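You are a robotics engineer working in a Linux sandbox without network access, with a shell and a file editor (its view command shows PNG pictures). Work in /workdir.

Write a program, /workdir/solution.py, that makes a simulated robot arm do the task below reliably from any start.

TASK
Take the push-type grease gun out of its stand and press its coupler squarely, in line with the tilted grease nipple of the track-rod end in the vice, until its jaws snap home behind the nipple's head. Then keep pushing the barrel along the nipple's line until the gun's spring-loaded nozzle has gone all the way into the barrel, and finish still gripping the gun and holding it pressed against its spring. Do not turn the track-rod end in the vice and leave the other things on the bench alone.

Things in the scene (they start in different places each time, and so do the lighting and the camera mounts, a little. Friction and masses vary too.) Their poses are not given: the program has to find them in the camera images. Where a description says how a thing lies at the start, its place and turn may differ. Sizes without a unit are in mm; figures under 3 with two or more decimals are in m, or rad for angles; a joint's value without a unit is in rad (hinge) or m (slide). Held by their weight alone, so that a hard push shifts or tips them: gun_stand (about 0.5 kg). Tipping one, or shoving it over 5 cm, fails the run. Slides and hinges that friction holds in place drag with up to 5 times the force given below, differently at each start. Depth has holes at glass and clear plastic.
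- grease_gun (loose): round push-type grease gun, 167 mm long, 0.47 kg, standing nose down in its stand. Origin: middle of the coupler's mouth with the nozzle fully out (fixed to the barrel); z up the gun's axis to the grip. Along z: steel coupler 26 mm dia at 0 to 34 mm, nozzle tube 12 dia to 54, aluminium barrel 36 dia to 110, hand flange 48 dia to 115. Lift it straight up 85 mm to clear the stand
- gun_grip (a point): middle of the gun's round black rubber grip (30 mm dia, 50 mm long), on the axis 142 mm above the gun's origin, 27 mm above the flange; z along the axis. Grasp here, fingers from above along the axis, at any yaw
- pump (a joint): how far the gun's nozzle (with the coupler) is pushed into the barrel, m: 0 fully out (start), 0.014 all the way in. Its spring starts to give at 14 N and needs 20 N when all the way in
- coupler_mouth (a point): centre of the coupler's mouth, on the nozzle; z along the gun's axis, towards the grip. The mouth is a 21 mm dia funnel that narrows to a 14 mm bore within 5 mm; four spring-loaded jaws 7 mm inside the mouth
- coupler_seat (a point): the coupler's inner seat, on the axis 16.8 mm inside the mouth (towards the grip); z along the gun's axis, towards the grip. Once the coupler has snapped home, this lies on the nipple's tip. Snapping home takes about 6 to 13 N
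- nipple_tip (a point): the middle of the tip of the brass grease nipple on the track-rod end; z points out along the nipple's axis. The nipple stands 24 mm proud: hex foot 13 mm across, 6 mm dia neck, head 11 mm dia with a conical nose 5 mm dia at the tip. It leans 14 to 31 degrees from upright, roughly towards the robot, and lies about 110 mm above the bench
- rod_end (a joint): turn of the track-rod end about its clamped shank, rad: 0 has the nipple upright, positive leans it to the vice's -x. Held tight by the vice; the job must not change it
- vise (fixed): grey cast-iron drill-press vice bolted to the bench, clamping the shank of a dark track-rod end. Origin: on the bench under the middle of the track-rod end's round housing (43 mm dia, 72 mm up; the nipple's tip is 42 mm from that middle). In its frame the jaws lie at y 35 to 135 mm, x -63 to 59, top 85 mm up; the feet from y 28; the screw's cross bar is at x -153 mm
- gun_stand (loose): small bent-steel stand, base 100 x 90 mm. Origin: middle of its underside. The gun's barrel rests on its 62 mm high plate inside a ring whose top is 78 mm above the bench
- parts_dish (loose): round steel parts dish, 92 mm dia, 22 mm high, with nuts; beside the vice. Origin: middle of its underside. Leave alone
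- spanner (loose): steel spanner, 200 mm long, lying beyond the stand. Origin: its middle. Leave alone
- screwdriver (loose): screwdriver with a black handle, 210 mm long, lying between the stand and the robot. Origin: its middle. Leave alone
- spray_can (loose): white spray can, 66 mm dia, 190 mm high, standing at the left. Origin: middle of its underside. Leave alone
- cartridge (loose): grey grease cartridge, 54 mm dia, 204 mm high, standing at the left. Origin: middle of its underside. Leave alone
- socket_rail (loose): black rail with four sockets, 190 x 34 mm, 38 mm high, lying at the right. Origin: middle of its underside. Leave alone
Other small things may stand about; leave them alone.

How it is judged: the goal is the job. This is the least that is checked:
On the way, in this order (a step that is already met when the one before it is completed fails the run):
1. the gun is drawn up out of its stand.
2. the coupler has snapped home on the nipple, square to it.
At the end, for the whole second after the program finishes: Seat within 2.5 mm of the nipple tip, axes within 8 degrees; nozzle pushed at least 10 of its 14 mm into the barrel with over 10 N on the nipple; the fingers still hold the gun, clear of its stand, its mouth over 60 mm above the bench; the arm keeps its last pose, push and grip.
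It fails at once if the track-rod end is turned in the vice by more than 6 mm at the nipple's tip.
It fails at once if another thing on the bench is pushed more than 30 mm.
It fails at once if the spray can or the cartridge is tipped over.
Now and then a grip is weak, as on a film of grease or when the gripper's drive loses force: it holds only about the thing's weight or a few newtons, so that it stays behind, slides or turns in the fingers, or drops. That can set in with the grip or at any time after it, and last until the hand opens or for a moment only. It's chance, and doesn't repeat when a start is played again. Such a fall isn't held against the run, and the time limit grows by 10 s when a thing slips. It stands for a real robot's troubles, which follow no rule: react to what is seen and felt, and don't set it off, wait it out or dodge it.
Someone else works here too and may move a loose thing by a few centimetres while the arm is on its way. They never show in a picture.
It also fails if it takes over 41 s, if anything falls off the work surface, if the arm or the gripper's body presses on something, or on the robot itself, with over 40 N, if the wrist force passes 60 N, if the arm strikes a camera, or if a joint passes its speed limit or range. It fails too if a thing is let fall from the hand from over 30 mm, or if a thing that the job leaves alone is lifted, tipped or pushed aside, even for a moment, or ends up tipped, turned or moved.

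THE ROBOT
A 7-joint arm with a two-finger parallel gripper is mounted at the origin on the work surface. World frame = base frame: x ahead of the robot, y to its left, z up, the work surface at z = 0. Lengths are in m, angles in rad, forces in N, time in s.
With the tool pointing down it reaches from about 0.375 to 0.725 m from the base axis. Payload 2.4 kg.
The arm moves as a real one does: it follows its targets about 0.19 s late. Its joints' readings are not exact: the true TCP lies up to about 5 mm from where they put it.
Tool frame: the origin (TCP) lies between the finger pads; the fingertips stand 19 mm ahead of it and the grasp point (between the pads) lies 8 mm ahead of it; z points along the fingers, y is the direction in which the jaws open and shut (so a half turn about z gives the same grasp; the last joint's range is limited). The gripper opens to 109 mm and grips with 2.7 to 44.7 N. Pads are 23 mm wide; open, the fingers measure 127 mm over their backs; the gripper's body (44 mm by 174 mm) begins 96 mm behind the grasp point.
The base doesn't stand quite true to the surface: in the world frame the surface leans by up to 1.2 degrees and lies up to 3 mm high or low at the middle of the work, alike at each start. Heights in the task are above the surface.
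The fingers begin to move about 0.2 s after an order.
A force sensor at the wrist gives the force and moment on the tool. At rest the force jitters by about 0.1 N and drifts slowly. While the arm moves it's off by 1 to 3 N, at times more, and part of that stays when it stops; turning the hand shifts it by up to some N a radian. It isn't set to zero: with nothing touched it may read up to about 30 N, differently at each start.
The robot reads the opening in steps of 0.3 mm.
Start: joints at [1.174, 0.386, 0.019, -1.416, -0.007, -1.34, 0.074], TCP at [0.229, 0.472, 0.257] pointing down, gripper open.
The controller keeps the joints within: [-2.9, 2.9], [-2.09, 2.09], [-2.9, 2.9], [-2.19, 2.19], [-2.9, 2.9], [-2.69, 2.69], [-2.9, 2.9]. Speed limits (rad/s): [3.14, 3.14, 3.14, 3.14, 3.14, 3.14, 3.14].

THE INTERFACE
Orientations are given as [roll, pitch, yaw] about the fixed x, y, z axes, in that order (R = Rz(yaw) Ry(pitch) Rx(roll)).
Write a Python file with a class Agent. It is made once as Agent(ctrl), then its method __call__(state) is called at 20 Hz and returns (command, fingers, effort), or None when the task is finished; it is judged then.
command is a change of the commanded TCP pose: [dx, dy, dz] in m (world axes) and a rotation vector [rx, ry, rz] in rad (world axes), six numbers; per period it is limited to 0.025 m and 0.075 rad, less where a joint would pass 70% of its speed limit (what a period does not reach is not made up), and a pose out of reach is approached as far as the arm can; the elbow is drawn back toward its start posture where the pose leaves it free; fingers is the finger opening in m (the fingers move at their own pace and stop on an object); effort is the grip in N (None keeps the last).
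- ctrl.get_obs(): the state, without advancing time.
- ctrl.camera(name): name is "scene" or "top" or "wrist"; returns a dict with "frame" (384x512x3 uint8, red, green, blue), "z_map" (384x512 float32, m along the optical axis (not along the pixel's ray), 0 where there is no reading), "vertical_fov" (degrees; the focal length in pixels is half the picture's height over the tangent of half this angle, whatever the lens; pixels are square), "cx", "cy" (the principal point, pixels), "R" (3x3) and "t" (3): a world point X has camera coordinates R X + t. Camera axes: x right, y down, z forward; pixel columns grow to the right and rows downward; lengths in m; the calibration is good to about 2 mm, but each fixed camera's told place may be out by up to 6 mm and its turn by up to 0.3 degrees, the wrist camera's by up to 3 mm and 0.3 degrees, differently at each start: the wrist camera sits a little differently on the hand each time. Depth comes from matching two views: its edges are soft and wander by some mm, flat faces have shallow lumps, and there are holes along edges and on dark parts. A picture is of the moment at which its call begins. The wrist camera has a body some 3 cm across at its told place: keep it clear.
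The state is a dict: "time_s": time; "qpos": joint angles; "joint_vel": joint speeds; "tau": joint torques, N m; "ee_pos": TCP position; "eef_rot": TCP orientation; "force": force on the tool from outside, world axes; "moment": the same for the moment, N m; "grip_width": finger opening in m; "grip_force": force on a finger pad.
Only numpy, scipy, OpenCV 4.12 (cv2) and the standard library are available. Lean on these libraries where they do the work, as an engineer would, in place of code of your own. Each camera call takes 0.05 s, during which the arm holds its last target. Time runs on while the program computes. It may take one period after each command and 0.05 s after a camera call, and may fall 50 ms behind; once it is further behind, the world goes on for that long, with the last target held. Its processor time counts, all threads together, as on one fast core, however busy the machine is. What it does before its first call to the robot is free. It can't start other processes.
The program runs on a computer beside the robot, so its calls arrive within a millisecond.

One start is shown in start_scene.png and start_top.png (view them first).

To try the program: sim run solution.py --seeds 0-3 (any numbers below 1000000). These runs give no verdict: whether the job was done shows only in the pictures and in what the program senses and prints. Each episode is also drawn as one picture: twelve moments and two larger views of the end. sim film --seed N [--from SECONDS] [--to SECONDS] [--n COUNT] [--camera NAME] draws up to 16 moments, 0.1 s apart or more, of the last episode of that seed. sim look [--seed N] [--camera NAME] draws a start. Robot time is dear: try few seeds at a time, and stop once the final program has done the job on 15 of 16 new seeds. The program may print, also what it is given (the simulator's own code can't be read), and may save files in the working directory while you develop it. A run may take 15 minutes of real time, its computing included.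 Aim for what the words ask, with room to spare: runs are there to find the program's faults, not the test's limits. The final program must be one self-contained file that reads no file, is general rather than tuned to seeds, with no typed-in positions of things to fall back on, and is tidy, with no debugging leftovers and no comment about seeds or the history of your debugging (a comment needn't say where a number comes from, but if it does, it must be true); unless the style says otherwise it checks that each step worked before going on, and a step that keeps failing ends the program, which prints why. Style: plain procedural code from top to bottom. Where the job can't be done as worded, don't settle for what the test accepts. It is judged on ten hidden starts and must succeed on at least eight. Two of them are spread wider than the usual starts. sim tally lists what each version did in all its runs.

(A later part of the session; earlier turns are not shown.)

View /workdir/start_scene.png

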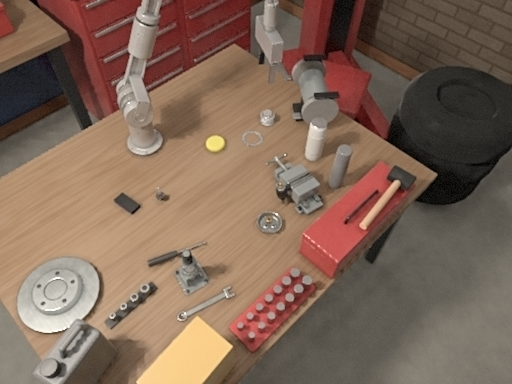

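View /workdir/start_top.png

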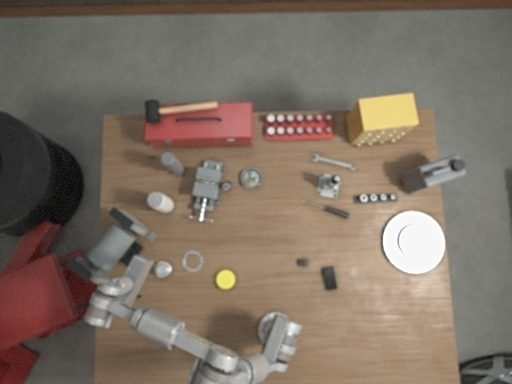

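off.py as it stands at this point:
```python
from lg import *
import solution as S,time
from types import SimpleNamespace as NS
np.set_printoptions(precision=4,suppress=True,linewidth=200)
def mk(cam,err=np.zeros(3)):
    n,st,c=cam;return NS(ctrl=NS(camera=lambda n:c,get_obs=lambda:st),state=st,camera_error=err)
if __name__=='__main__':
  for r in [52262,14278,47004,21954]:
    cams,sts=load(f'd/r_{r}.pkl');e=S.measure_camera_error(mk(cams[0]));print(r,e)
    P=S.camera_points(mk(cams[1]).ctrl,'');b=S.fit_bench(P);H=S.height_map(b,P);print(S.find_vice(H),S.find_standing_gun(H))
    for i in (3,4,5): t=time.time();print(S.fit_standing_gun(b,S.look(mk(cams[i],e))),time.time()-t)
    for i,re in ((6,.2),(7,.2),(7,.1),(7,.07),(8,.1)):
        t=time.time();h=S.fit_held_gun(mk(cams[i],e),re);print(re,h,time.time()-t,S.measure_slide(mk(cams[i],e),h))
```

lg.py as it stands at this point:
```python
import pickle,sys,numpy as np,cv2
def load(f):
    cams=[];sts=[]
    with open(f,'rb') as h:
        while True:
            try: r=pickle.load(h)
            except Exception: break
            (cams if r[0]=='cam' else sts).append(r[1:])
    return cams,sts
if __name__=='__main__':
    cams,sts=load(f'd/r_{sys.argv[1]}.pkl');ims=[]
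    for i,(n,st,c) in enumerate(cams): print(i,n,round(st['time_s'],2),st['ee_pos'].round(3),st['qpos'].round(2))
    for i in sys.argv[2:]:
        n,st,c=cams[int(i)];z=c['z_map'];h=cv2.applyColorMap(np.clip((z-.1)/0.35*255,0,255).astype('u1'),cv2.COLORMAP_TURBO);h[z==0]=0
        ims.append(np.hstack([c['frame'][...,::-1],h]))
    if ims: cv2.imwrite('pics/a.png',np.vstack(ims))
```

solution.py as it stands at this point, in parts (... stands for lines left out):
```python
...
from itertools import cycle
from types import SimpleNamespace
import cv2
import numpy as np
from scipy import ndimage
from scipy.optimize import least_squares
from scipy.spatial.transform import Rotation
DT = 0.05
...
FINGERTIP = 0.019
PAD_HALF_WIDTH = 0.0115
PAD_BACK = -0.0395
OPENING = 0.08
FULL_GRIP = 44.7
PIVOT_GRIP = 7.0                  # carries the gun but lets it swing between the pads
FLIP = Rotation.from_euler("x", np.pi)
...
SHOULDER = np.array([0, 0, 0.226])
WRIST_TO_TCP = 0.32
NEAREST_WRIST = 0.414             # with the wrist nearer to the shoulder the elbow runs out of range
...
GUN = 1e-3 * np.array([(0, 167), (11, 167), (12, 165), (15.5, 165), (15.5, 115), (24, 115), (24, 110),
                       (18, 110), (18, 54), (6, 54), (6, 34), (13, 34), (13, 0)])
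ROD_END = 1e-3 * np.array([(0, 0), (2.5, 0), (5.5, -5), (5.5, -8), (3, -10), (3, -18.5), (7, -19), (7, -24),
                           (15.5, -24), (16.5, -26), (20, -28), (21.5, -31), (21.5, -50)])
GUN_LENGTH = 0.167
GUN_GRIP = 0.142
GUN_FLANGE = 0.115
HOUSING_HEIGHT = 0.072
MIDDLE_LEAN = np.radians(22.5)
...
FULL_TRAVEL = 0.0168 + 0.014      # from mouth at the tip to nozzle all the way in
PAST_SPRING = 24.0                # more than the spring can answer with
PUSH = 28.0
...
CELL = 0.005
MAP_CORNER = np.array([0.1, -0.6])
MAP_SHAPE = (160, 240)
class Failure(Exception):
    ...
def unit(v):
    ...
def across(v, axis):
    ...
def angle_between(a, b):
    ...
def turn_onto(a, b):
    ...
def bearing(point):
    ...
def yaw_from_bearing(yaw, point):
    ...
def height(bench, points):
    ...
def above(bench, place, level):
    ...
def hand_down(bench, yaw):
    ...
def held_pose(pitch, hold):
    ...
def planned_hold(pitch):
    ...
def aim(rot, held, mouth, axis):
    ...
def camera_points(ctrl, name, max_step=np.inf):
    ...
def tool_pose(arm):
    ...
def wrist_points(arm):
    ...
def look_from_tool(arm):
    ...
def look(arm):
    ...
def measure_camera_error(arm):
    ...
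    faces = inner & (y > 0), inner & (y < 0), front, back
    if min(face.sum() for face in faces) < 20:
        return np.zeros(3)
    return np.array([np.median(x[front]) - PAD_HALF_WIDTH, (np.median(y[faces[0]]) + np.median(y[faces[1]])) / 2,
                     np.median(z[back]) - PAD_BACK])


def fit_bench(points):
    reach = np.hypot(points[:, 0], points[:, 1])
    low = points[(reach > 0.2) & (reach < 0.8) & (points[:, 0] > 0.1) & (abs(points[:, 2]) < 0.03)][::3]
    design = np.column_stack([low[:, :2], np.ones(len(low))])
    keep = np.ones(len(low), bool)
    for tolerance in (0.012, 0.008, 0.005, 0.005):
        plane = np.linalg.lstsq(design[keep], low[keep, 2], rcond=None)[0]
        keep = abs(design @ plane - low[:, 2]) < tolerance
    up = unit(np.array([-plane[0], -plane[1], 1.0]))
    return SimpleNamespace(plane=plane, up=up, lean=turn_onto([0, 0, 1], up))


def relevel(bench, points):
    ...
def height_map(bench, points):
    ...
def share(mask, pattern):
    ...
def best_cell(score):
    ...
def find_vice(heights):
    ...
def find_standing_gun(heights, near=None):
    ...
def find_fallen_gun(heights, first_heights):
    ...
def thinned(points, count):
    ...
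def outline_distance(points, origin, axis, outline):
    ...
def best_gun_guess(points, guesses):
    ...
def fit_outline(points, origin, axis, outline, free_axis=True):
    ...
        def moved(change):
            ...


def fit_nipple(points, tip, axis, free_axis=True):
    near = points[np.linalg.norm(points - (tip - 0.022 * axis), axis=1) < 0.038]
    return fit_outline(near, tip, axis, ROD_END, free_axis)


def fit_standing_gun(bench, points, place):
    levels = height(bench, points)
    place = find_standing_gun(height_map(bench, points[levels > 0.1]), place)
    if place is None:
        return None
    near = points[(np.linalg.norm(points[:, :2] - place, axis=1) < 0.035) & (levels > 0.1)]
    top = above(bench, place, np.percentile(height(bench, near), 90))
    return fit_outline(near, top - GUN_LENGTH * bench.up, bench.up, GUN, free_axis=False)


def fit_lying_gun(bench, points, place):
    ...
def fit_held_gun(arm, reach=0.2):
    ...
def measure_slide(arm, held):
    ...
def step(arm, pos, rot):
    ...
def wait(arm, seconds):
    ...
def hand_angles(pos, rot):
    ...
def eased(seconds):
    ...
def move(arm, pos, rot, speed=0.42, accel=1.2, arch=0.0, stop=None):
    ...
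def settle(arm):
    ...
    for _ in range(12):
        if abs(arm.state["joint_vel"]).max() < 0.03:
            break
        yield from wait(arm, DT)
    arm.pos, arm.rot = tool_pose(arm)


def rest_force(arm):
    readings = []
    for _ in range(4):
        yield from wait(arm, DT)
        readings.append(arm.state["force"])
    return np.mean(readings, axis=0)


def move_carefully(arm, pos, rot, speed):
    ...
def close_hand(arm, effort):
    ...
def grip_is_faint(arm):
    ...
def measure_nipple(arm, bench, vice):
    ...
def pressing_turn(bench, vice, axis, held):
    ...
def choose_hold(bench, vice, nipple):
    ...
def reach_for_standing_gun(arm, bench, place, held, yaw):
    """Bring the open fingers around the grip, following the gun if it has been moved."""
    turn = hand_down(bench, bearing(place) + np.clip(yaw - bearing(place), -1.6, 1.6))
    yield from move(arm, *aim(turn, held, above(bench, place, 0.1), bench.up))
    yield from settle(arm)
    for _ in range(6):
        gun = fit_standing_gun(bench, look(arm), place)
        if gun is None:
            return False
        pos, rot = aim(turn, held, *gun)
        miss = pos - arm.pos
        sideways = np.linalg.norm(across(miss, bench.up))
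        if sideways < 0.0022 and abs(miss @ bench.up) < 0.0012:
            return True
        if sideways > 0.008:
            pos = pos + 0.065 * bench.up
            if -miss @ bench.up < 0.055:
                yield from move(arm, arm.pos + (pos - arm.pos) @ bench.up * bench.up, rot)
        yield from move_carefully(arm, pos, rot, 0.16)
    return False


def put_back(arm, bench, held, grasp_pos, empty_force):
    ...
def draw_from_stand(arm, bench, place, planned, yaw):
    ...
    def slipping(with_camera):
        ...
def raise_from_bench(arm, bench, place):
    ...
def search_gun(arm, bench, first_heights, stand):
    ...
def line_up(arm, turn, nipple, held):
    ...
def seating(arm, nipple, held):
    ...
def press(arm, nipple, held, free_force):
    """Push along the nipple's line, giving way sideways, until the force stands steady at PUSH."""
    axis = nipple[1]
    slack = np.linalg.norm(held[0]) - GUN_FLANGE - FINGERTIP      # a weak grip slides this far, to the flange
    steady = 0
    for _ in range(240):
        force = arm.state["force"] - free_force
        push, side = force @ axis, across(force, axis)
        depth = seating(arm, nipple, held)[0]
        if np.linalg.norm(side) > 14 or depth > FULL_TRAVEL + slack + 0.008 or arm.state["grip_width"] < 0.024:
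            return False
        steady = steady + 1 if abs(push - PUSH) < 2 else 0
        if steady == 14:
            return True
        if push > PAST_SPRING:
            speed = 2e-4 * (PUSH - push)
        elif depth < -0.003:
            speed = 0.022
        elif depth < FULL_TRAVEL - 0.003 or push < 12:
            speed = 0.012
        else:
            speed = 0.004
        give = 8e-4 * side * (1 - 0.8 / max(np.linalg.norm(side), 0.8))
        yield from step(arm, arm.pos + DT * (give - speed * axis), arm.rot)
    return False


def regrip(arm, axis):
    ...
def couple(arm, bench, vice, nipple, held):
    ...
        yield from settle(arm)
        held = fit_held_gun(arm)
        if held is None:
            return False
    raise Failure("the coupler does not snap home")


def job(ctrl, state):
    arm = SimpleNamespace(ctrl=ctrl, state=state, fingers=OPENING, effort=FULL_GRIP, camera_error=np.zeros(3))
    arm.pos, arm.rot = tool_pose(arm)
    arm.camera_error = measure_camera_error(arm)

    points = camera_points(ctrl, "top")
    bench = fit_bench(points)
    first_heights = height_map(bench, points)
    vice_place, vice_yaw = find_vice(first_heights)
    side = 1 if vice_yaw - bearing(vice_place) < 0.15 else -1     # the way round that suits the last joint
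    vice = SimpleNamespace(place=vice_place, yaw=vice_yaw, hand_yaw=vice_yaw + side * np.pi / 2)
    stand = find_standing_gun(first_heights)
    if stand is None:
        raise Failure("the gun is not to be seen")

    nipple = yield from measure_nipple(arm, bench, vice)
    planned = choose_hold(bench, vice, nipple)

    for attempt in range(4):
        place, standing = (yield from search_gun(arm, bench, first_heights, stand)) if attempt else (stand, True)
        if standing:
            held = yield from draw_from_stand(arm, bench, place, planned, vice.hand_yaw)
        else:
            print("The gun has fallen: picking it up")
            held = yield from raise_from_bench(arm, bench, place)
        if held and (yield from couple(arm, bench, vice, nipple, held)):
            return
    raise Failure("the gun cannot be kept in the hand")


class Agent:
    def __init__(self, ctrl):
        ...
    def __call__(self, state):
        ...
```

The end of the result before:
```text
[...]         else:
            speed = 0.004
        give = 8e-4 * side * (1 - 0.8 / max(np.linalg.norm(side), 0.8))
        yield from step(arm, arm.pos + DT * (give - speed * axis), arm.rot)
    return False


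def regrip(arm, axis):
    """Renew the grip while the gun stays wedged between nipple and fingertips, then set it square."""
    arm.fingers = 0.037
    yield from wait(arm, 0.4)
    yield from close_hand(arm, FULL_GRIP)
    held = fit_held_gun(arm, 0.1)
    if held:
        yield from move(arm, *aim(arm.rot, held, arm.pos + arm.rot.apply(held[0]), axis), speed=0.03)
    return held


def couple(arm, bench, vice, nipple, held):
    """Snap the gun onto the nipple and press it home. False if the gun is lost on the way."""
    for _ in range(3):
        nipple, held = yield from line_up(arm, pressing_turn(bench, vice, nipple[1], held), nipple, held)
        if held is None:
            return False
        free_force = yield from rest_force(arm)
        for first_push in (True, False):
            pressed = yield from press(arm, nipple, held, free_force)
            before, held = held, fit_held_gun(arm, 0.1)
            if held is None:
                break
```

```bash
cd /workdir; cat > off5.py <<'E'
from off import *
cams,sts=load('d/r_110453.pkl');e=S.measure_camera_error(mk(cams[0]))
for i,c in enumerate(cams):
    if c[0]=='wrist' and c[1]['time_s']>9:
        h=S.fit_held_gun(mk(c,e),.07);print(i,round(c[1]['time_s'],2),c[1]['ee_pos']*1e3,c[1]['force'],round(c[1]['grip_force'],1),h, h and round(1e3*S.measure_slide(mk(c,e),h),2))
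E
python3 off5.py
```

View /workdir/pics/part_1_20.png

```text
6 9.63 [521.9278 185.9166 151.0547] [11.7536 -3.4476  2.6238] 44.7 (array([ 0.0002, -0.0007,  0.1364]), array([-0.0001,  0.0054, -1.    ])) -0.1
7 9.88 [521.5532 185.8987 151.0513] [13.0933 -3.3042  0.8305] 44.7 (array([ 0.0004, -0.0012,  0.1363]), array([-0.0011,  0.0088, -1.    ])) -0.02
8 10.13 [520.2629 185.7055 162.9724] [11.2736 -2.9424 -4.1493] 44.7 (array([ 0.0004, -0.0004,  0.1365]), array([-0.0013,  0.0031, -1.    ])) -0.05
9 10.38 [521.9743 185.5667 191.9418] [11.7585 -4.5532 -2.1897] 44.7 (array([ 0.0003, -0.0008,  0.1365]), array([-0.0013,  0.0068, -1.    ])) -0.12
10 10.63 [522.6463 185.3986 223.8004] [10.3741 -2.5491 -3.4081] 44.7 (array([ 0.0001, -0.0016,  0.1364]), array([ 0.0012,  0.0124, -0.9999])) -0.08
11 10.88 [523.2705 185.1961 252.0403] [11.4682 -3.3564 -2.428 ] 44.7 (array([ 0.0002, -0.0016,  0.1364]), array([ 0.0006,  0.0121, -0.9999])) -0.09
12 10.98 [523.7877 185.1576 261.0133] [11.8184 -3.1074 -2.8573] 44.7 (array([ 0.0003, -0.0015,  0.1365]), array([-0.0009,  0.0099, -1.    ])) -0.14
13 11.08 [523.7575 185.0984 266.3629] [10.9947 -3.5652 -2.7413] 44.7 (array([ 0.0002, -0.0015,  0.1364]), array([-0.    ,  0.0114, -0.9999])) -0.1
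14 11.18 [524.0618 185.1819 266.7893] [11.4964 -2.9847 -2.2669] 44.7 (array([-0.    , -0.0004,  0.1364]), array([ 0.0015,  0.0034, -1.    ])) -0.08
15 11.28 [524.9098 185.6718 261.7568] [11.5674 -2.2966 -2.2212] 44.7 (array([ 0.0001, -0.0008,  0.1365]), array([ 0.0013,  0.0065, -1.    ])) -0.1
16 11.38 [524.5165 184.9095 252.657 ] [11.851  -4.6441 -2.1947] 44.7 (array([ 0.0002, -0.0014,  0.1365]), array([ 0.0005,  0.01  , -0.9999])) -0.13
17 11.48 [523.8379 184.6129 242.0976] [12.7103 -4.1763 -3.1707] 44.7 (array([ 0.0001, -0.0017,  0.1364]), array([ 0.0004,  0.0133, -0.9999])) -0.08
18 11.58 [523.5373 184.9185 231.4851] [12.1086 -3.5432 -2.5624] 44.7 (array([ 0.0006, -0.0006,  0.1364]), array([-0.0021,  0.0051, -1.    ])) -0.1
19 11.68 [523.6048 185.2668 221.1571] [12.1338 -3.6395 -3.5926] 44.7 (array([ 0.0005, -0.001 ,  0.1365]), array([-0.0024,  0.0069, -1.    ])) -0.13
20 11.78 [523.036  185.3556 210.9246] [11.1094 -2.1569 -3.2143] 44.7 (array([ 0.0005, -0.0009,  0.1365]), array([-0.0017,  0.0059, -1.    ])) -0.14
21 11.88 [523.0676 185.6625 200.8455] [12.4844 -2.3742 -3.2311] 44.7 (array([ 0.0001, -0.0009,  0.1365]), array([ 0.0007,  0.0067, -1.    ])) -0.17
22 11.98 [522.6782 185.6486 190.7538] [11.4281 -3.2561 -3.6927] 44.7 (array([ 0.0002, -0.0007,  0.1365]), array([ 0.0005,  0.0056, -1.    ])) -0.09
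23 12.08 [522.3857 185.7322 182.6489] [11.6234 -2.9982 -2.7707] 44.7 (array([ 0.0002, -0.0015,  0.1365]), array([-0.    ,  0.0114, -0.9999])) -0.11
24 12.18 [522.423  185.7356 177.2567] [11.324  -3.2693 -3.8841] 44.7 (array([ 0.0002, -0.0011,  0.1364]), array([-0.0003,  0.0079, -1.    ])) -0.05
25 12.28 [522.37   185.7808 172.8328] [11.8098 -3.652  -3.2299] 44.7 (array([ 0.0004, -0.0019,  0.1364]), array([-0.0017,  0.0137, -0.9999])) -0.13
26 12.38 [522.269  185.8393 168.6371] [11.8251 -3.2859 -2.8244] 44.7 (array([ 0.0004, -0.0006,  0.1364]), array([-0.0013,  0.0049, -1.    ])) -0.08
27 12.48 [522.2144 185.8268 164.6013] [11.3936 -3.164  -4.3153] 44.7 (array([ 0.0002, -0.0003,  0.1365]), array([ 0.0001,  0.0033, -1.    ])) -0.09
28 12.58 [522.146  185.8242 160.5501] [11.457  -3.2607 -3.2115] 44.7 (array([ 0.0002, -0.0014,  0.1364]), array([-0.0002,  0.0098, -1.    ])) -0.08
29 12.68 [522.0872 185.8464 156.5115] [11.7755 -3.4702 -3.4871] 44.7 (array([ 0.0003, -0.0017,  0.1364]), array([-0.0001,  0.0133, -0.9999])) -0.1
30 14.43 [521.6412 186.3329 252.8477] [11.7476 -2.9168  2.1923] 0.0 None None
32 15.13 [527.5117 179.132  244.6542] [11.3917 -3.4568  2.4281] 0.0 None None
33 16.38 [521.7554 184.8095 151.182 ] [11.686  -3.4477  2.2572] 0.0 None None
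34 17.38 [521.8279 185.1579 150.5458] [12.2348 -3.4255  2.4941] 44.7 (array([-0.0002, -0.001 ,  0.1359]), array([-0.0019,  0.0076, -1.    ])) -0.13
35 17.63 [520.9232 184.6966 150.605 ] [13.09   -2.8748  1.1384] 44.7 (array([-0.0005, -0.0012,  0.1359]), array([-0.0008,  0.0096, -1.    ])) -0.1
36 17.88 [519.8668 184.5361 162.4909] [12.5177 -3.2774 -4.5279] 44.7 (array([-0.0004, -0.0018,  0.136 ]), array([-0.0007,  0.0125, -0.9999])) -0.12
37 18.13 [521.4494 185.2257 191.4471] [10.7227 -3.8911 -2.2804] 44.7 (array([-0.0005, -0.0018,  0.1359]), array([ 0.0002,  0.0135, -0.9999])) -0.12
38 18.38 [522.1968 184.8559 223.2886] [11.058  -3.0454 -2.9491] 44.7 (array([-0.0006, -0.0008,  0.1359]), array([ 0.0007,  0.0061, -1.    ])) -0.14
39 18.63 [522.88   184.5421 251.5844] [11.1469 -2.4666 -3.2353] 44.7 (array([-0.0004, -0.0017,  0.1359]), array([-0.0008,  0.0124, -0.9999])) -0.05
40 19.08 [523.3996 184.2033 270.0008] [11.9768 -2.597  -2.8947] 44.7 (array([-0.0004, -0.001 ,  0.142 ]), array([-0.0008,  0.0067, -1.    ])) -0.14
41 19.13 [523.4134 184.213  270.1456] [11.6956 -3.0185 -3.1135] 44.7 (array([-0.0005, -0.0014,  0.142 ]), array([-0.0001,  0.0098, -1.    ])) -0.17
42 19.23 [523.4291 184.1966 270.3292] [12.2001 -2.9906 -3.0327] 44.7 (array([-0.0006, -0.    ,  0.142 ]), array([ 0.0006, -0.0006, -1.    ])) -0.06
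43 19.33 [523.7627 184.307  268.9248] [11.7389 -3.3777 -1.9281] 44.7 (array([-0.0006, -0.0009,  0.142 ]), array([ 0.0004,  0.0065, -1.    ])) -0.12
44 19.43 [524.7291 184.6597 262.654 ] [11.2317 -2.6641 -1.848 ] 44.7 (array([-0.001 ,  0.0002,  0.142 ]), array([ 0.0033, -0.0011, -1.    ])) -0.11
45 19.53 [524.3104 183.8364 253.0294] [12.1239 -3.0083 -2.1738] 44.7 (array([-0.0004, -0.0013,  0.142 ]), array([-0.0001,  0.0101, -0.9999])) -0.13
46 19.63 [523.443  183.8652 242.3008] [12.0398 -3.8093 -3.3857] 44.7 (array([-0.0006, -0.0005,  0.142 ]), array([ 0.0015,  0.0026, -1.    ])) -0.13
47 19.73 [523.2895 184.1625 231.752 ] [11.771  -3.3389 -2.8975] 44.7 (array([-0.0004, -0.0005,  0.142 ]), array([-0.0009,  0.0035, -1.    ])) -0.13
```

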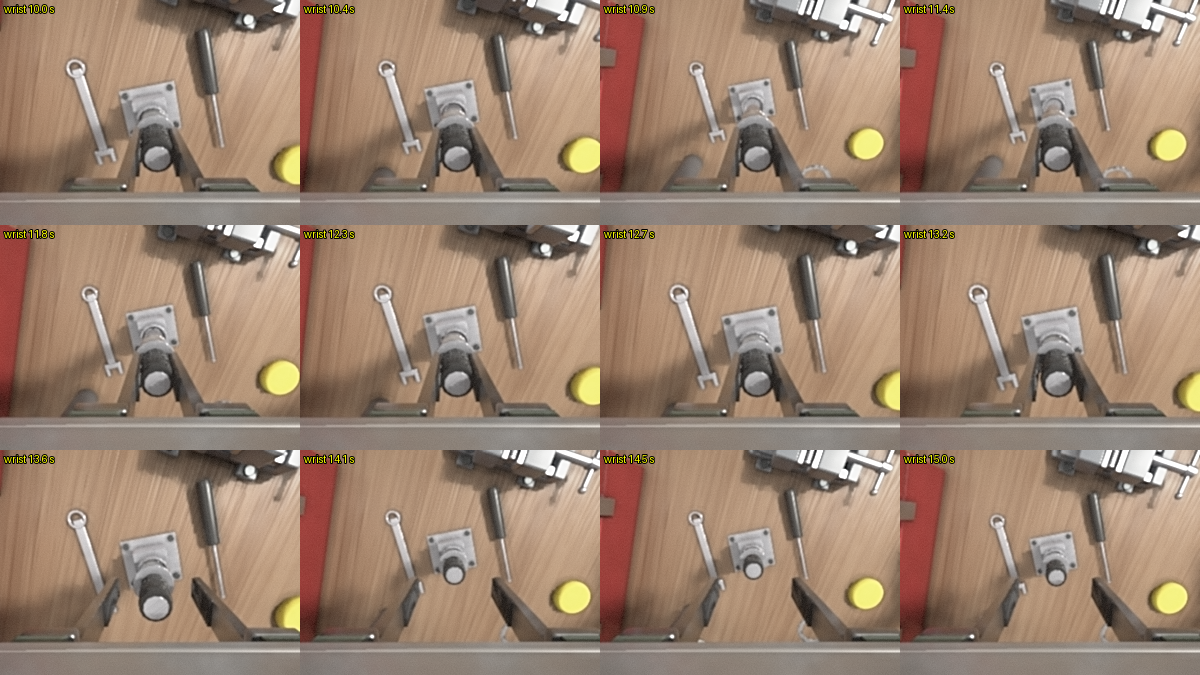

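```bash
cd /workdir; python3 - <<'E'
s=open('solution.py').read()
def rep(a,b):
    global s
    assert s.count(a)==1,a
    s=s.replace(a,b)
rep("""        elif depth < FULL_TRAVEL - 0.003 or push < 12:
            speed = 0.012
        else:
            speed = 0.004
""","""        elif push < 12 or (push < 19.5 and depth < FULL_TRAVEL - 0.003):
            speed = 0.012
        else:
            speed = 0.004         # the nozzle's hard stop is near
""")
rep("""        if sideways > 0.008:
""","""        if sideways > 0.008:      # cross over with the fingertips above the gun
""")
rep("def rest_force(arm):\n",'def rest_force(arm):\n    """The wrist sensor\'s mean reading at rest, to count later forces from."""\n')
rep("def fit_bench(points):\n",'def fit_bench(points):\n    """The bench\'s plane z = a x + b y + c, its normal, and the rotation from world z to that normal."""\n')
rep("def fit_standing_gun(bench, points, place):\n",'def fit_standing_gun(bench, points, place):\n    """The pose of a gun that stands near `place`, or None."""\n')
rep("def job(ctrl, state):\n",'def job(ctrl, state):\n    """The whole job. `arm` holds the latest state and the commanded pose, opening and grip."""\n')
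open('solution.py','w').write(s)
E
rm -f d/r_*; sim run solution.py --seeds 1000-1007 | grep -v -e printed -e drawn; sim run solution.py --seeds 1008-1015 | grep -v -e printed
```

```text
seed 1000: ran (21.7 s, 0.1 s of it while the program computed)
  peaks (forces smoothed over 0.04 s; joint_speed as a share of its limit): {'wrist_N': 30.35, 'joint_speed': 0.37}
    Pressed home: 31.7 mm past the tip, 0.4 degrees off line, 28 N
seed 1001: ran (22.1 s, 0.1 s of it while the program computed)
  peaks (forces smoothed over 0.04 s; joint_speed as a share of its limit): {'wrist_N': 25.46, 'joint_speed': 0.41}
    Pressed home: 31.4 mm past the tip, 0.5 degrees off line, 29 N
seed 1002: ran (21.03 s, 0.08 s of it while the program computed)
  peaks (forces smoothed over 0.04 s; joint_speed as a share of its limit): {'wrist_N': 24.43, 'joint_speed': 0.21}
    Pressed home: 31.6 mm past the tip, 1.1 degrees off line, 28 N
seed 1003: ran (19.83 s, 0.08 s of it while the program computed)
  peaks (forces smoothed over 0.04 s; joint_speed as a share of its limit): {'wrist_N': 26.58, 'joint_speed': 0.55}
    Pressed home: 30.6 mm past the tip, 0.3 degrees off line, 29 N
seed 1004: ran (21.28 s, 0.08 s of it while the program computed)
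  peaks (forces smoothed over 0.04 s; joint_speed as a share of its limit): {'wrist_N': 25.25, 'joint_speed': 0.37}
    Pressed home: 31.5 mm past the tip, 0.4 degrees off line, 28 N
seed 1005: ran (21.58 s, 0.08 s of it while the program computed)
  peaks (forces smoothed over 0.04 s; joint_speed as a share of its limit): {'wrist_N': 24.09, 'joint_speed': 0.44}
    Pressed home: 31.6 mm past the tip, 0.3 degrees off line, 28 N
seed 1006: ran (20.66 s, 0.11 s of it while the program computed)
  peaks (forces smoothed over 0.04 s; joint_speed as a share of its limit): {'wrist_N': 24.1, 'joint_speed': 0.35}
    Pressed home: 31.8 mm past the tip, 0.7 degrees off line, 28 N
seed 1007: ran (20.89 s, 0.09 s of it while the program computed)
  peaks (forces smoothed over 0.04 s; joint_speed as a share of its limit): {'wrist_N': 27.36, 'joint_speed': 0.34}
    Pressed home: 30.6 mm past the tip, 0.5 degrees off line, 29 N
8 run
seed 1008: ran (22.05 s, 0.1 s of it while the program computed)
  peaks (forces smoothed over 0.04 s; joint_speed as a share of its limit): {'wrist_N': 24.47, 'joint_speed': 0.42}
    Pressed home: 32.5 mm past the tip, 0.7 degrees off line, 28 N
seed 1009: ran (21.05 s, 0.1 s of it while the program computed)
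  peaks (forces smoothed over 0.04 s; joint_speed as a share of its limit): {'wrist_N': 25.24, 'joint_speed': 0.35}
    Pressed home: 31.4 mm past the tip, 0.6 degrees off line, 29 N
seed 1010: ran (23.43 s, 0.08 s of it while the program computed)
  peaks (forces smoothed over 0.04 s; joint_speed as a share of its limit): {'wrist_N': 26.83, 'joint_speed': 0.31}
    Pressed home: 31.7 mm past the tip, 0.4 degrees off line, 28 N
seed 1011: ran (21.72 s, 0.12 s of it while the program computed)
  peaks (forces smoothed over 0.04 s; joint_speed as a share of its limit): {'wrist_N': 29.26, 'joint_speed': 0.35}
    Pressed home: 32.1 mm past the tip, 0.6 degrees off line, 28 N
seed 1012: ran (21.79 s, 0.09 s of it while the program computed)
  peaks (forces smoothed over 0.04 s; joint_speed as a share of its limit): {'wrist_N': 23.82, 'joint_speed': 0.45}
    Pressed home: 31.2 mm past the tip, 0.2 degrees off line, 27 N
seed 1013: ran (22.09 s, 0.09 s of it while the program computed)
  peaks (forces smoothed over 0.04 s; joint_speed as a share of its limit): {'wrist_N': 28.22, 'joint_speed': 0.33}
    Pressed home: 31.2 mm past the tip, 0.7 degrees off line, 28 N
seed 1014: ran (22.94 s, 0.09 s of it while the program computed)
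  peaks (forces smoothed over 0.04 s; joint_speed as a share of its limit): {'wrist_N': 27.1, 'joint_speed': 0.45}
    Pressed home: 31.3 mm past the tip, 0.3 degrees off line, 28 N
seed 1015: ran (21.68 s, 0.13 s of it while the program computed)
  peaks (forces smoothed over 0.04 s; joint_speed as a share of its limit): {'wrist_N': 30.13, 'joint_speed': 0.33}
    Pressed home: 32.1 mm past the tip, 0.7 degrees off line, 28 N
seed 1008 drawn, picture: /workdir/pics/film_75_1008.png
seed 1009 drawn, picture: /workdir/pics/film_75_1009.png
seed 1010 drawn, picture: /workdir/pics/film_75_1010.png
seed 1011 drawn, picture: /workdir/pics/film_75_1011.png
seed 1012 drawn, picture: /workdir/pics/film_75_1012.png
seed 1013 drawn, picture: /workdir/pics/film_75_1013.png
seed 1014 drawn, picture: /workdir/pics/film_75_1014.png
seed 1015 drawn, picture: /workdir/pics/film_75_1015.png
8 run
```

```bash
cd /workdir; sim tally | tail -40; python3 - <<'E'
import cv2,glob,numpy as np
fs=sorted(glob.glob('pics/film_*_10[01][0-9].png'),key=lambda f:f[-8:]);print(len(fs))
ims=[cv2.resize(cv2.imread(f)[675:,:600],(480,360)) for f in fs]
cv2.imwrite('pics/a.png',np.vstack([np.hstack(ims[i:i+4]) for i in range(0,16,4)]))
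E
mkdir -p dev; mv dev*.py probe*.py off*.py an.py fit0.py v?.py v1_solution.py ik.py kin.py lg.py lib0.py harness.py inj.py post.py t.sh o1.txt looks.txt d dev/; rm -rf __pycache__; ls; grep -n -i -E "seed|debug|open\(" solution.py; awk 'length>120' solution.py; wc -l solution.py
```

View /workdir/pics/a.png

View /workdir/pics/film_75_1011.png

```text
versions 1-12: 36 runs
version 13, dev_c.py: 1 runs, on seeds 5; peak wrist force 27 N, highest fall 118 mm, largest shift of a thing to be left alone 15 mm
version 14, dev_d.py: 1 runs, on seeds 0; peak wrist force 29 N, highest fall 0 mm, largest shift of a thing to be left alone 0 mm
version 15, dev_e.py: 1 runs, on seeds 6; peak wrist force 6 N, highest fall 77 mm, largest shift of a thing to be left alone 22 mm
version 16, dev_f.py: 1 runs, on seeds 8; peak wrist force 29 N, highest fall 0 mm, largest shift of a thing to be left alone 0 mm
version 17, dev.py: 12 runs, on seeds 10-21; peak wrist force 30 N, highest fall 0 mm, largest shift of a thing to be left alone 0 mm
version 18, dev.py: 2 runs, on seeds 13,123; peak wrist force 29 N, highest fall 0 mm, largest shift of a thing to be left alone 0 mm
version 19, dev_g.py: 1 runs, on seeds 15; peak wrist force 30 N, highest fall 0 mm, largest shift of a thing to be left alone 0 mm
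version 20, dev_h.py: 1 runs, on seeds 18; peak wrist force 33 N, highest fall 0 mm, largest shift of a thing to be left alone 0 mm
version 21, dev_i.py: 1 runs, on seeds 21; peak wrist force 23 N, highest fall 80 mm, largest shift of a thing to be left alone 0 mm
version 22, dev_h.py: 1 runs, on seeds 18; peak wrist force 46 N, highest fall 0 mm, largest shift of a thing to be left alone 0 mm
version 23, dev_j.py: 1 runs, on seeds 20; peak wrist force 6 N, highest fall 0 mm, largest shift of a thing to be left alone 0 mm
version 24, solution.py as it stands: 16 runs, on seeds 1000-1015; peak wrist force 30 N, highest fall 0 mm, largest shift of a thing to be left alone 0 mm
16
dev
pics
solution.py
start_scene.png
start_top.png
752 solution.py
```

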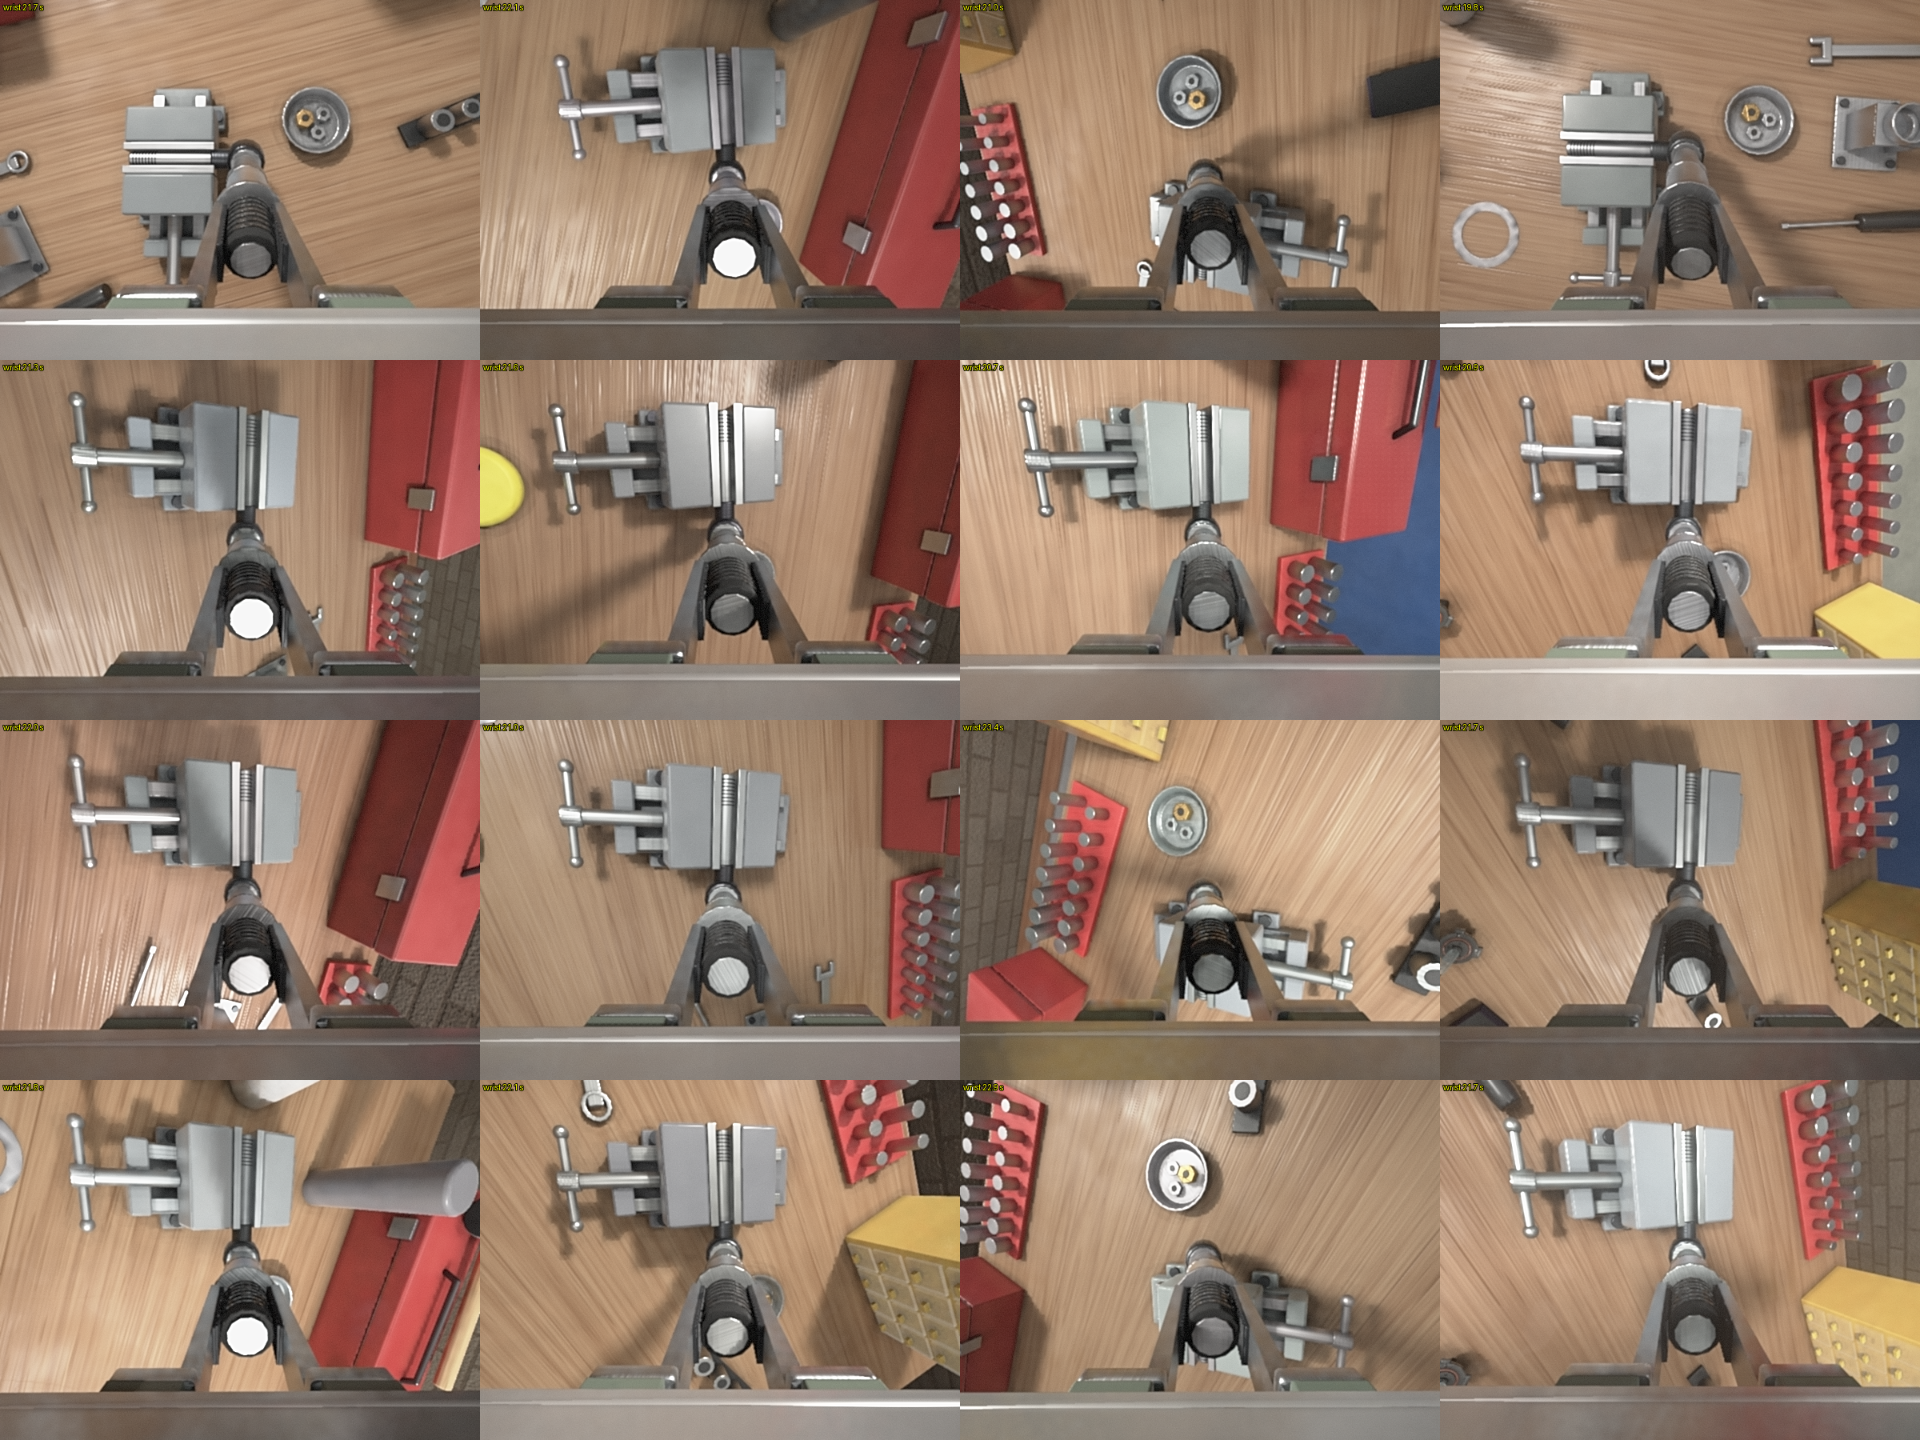

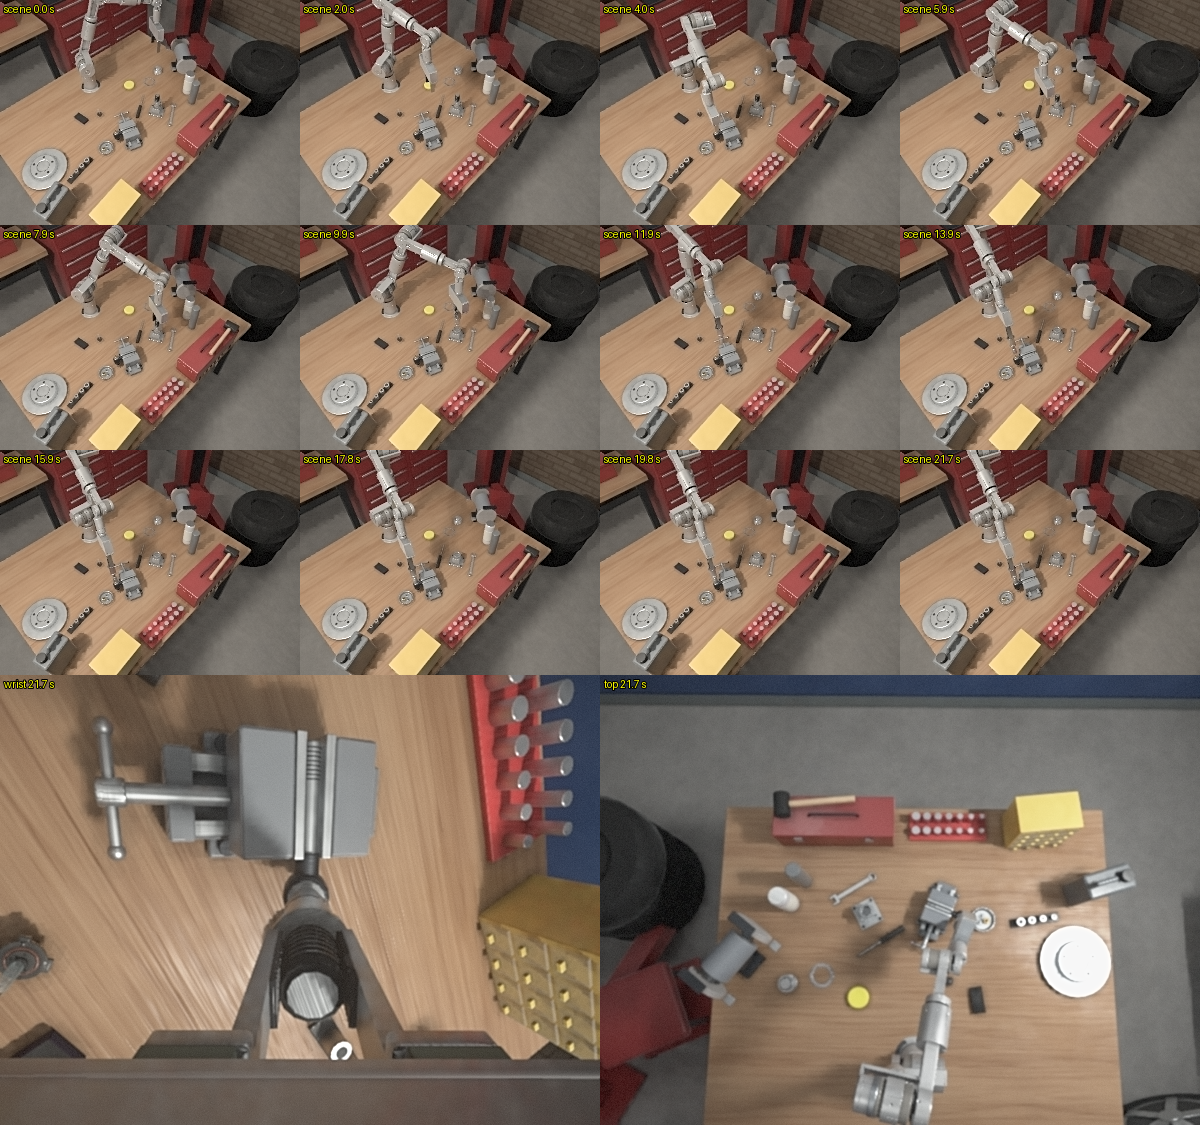

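```bash
cd /workdir; (cat solution.py; sed 's#/workdir/d/#/workdir/dev/d/#' dev/harness.py; echo "FAULT=('line_up',0.7,'open',0.5,False)"; cat dev/inj.py) > dev/drop.py; sim run dev/drop.py --seeds 5,2 | grep -v -e fit_standing -e camera_err; sim tally | tail -2
```

```text
seed 5: ran (32.63 s, 0.33 s of it while the program computed)
  peaks (forces smoothed over 0.04 s; joint_speed as a share of its limit): {'wrist_N': 26.93, 'joint_speed': 0.32}
  printed:
    log /workdir/dev/d/r_21954.pkl
     3.06 fit_nipple (array([0.5935, 0.1319, 0.1171]), array([-0.2416,  0.0268,  0.97  ]))
     3.61 choose_hold (array([ 0.   , -0.   ,  0.137]), array([-0.,  0., -1.]))
     8.26 close_hand end True
     8.26 fit_held_gun (array([-0.0008,  0.0004,  0.1353]), array([-0.0004, -0.0039, -1.    ]))
     9.96 fit_held_gun (array([-0.0011,  0.0005,  0.1354]), array([ 0.0013, -0.0045, -1.    ]))
    10.66 FAULT ('line_up', 0.7, 'open', 0.5, False)
    12.61 fit_held_gun None
    12.61 line_up end 
    13.66 search_gun end (array([0.5028, 0.0709]), False)
    The gun has fallen: picking it up
    14.76 fit_lying_gun (array([ 0.5013, -0.0372,  0.0155]), array([0.0199, 0.9933, 0.1135]))
    15.65 fit_lying_gun (array([ 0.5016, -0.0371,  0.0157]), array([0.0182, 0.9936, 0.1112]))
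    17.03 fit_lying_gun (array([ 0.5016, -0.0365,  0.0161]), array([0.0223, 0.994 , 0.1071]))
    19.08 close_hand end True
    22.88 fit_held_gun (array([-0.0237, -0.0007,  0.1424]), array([ 0.1401,  0.0047, -0.9901]))
    24.28 fit_held_gun (array([-0.024 , -0.0005,  0.1424]), array([ 0.1421,  0.0029, -0.9898]))
    24.28 fit_nipple (array([0.5939, 0.1319, 0.1171]), array([-0.2416,  0.0268,  0.97  ]))
    25.13 fit_held_gun (array([-0.0242, -0.0005,  0.1424]), array([ 0.1427,  0.0042, -0.9898]))
    25.13 line_up end 
    31.28 press end True
    31.28 fit_held_gun (array([-0.0243, -0.0005,  0.142 ]), array([ 0.1447,  0.0039, -0.9895]))
    Pressed home: 31.3 mm past the tip, 0.6 degrees off line, 29 N
seed 2: ran (19.65 s, 0.1 s of it while the program computed)
  peaks (forces smoothed over 0.04 s; joint_speed as a share of its limit): {'wrist_N': 5.93, 'joint_speed': 0.36}
  printed:
    log /workdir/dev/d/r_3921.pkl
     2.85 fit_nipple (array([0.5514, 0.1916, 0.1157]), array([-0.3896,  0.1404,  0.9102]))
     3.35 choose_hold (array([ 0.   , -0.   ,  0.137]), array([-0.,  0., -1.]))
     7.40 close_hand end True
     7.40 fit_held_gun (array([0.0015, 0.0007, 0.1356]), array([-0.0061, -0.0064, -1.    ]))
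     9.10 fit_held_gun (array([0.0013, 0.0013, 0.1357]), array([-0.0037, -0.0088, -1.    ]))
     9.80 FAULT ('line_up', 0.7, 'open', 0.5, False)
    11.85 fit_held_gun None
    11.85 line_up end 
    13.50 search_gun end (array([0.5754, 0.0726]), False)
    The gun has fallen: picking it up
    14.90 fit_lying_gun None
    15.95 search_gun end (array([0.575 , 0.0706]), False)
    The gun has fallen: picking it up
    16.60 fit_lying_gun None
    17.65 search_gun end (array([0.5756, 0.0706]), False)
    The gun has fallen: picking it up
    18.30 fit_lying_gun None
    Giving up: the gun cannot be kept in the hand
seed 2 drawn, picture: /workdir/pics/film_77_2.png
seed 5 drawn, picture: /workdir/pics/film_77_5.png
2 run
version 24, solution.py as it stands: 16 runs, on seeds 1000-1015; peak wrist force 30 N, highest fall 0 mm, largest shift of a thing to be left alone 0 mm
version 25, dev/drop.py: 2 runs, on seeds 2,5; peak wrist force 27 N, highest fall 130 mm, largest shift of a thing to be left alone 40 mm
```

```bash
cd /workdir; python3 - <<'E'
import sys;sys.path.insert(0,'dev')
from lg import *
cams,_=load('dev/d/r_3921.pkl');c=cams[-1][2]
cv2.imwrite('pics/a.png',cv2.resize(c['frame'][...,::-1],None,fx=2,fy=2,interpolation=cv2.INTER_CUBIC))
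E
```

View /workdir/pics/a.png

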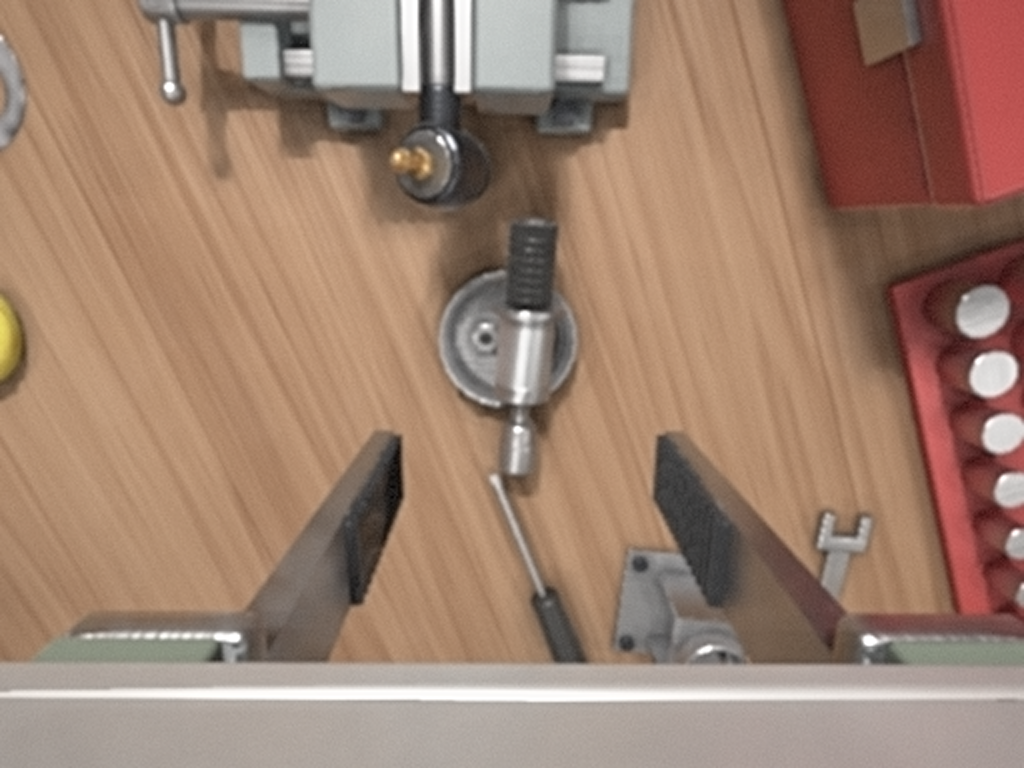

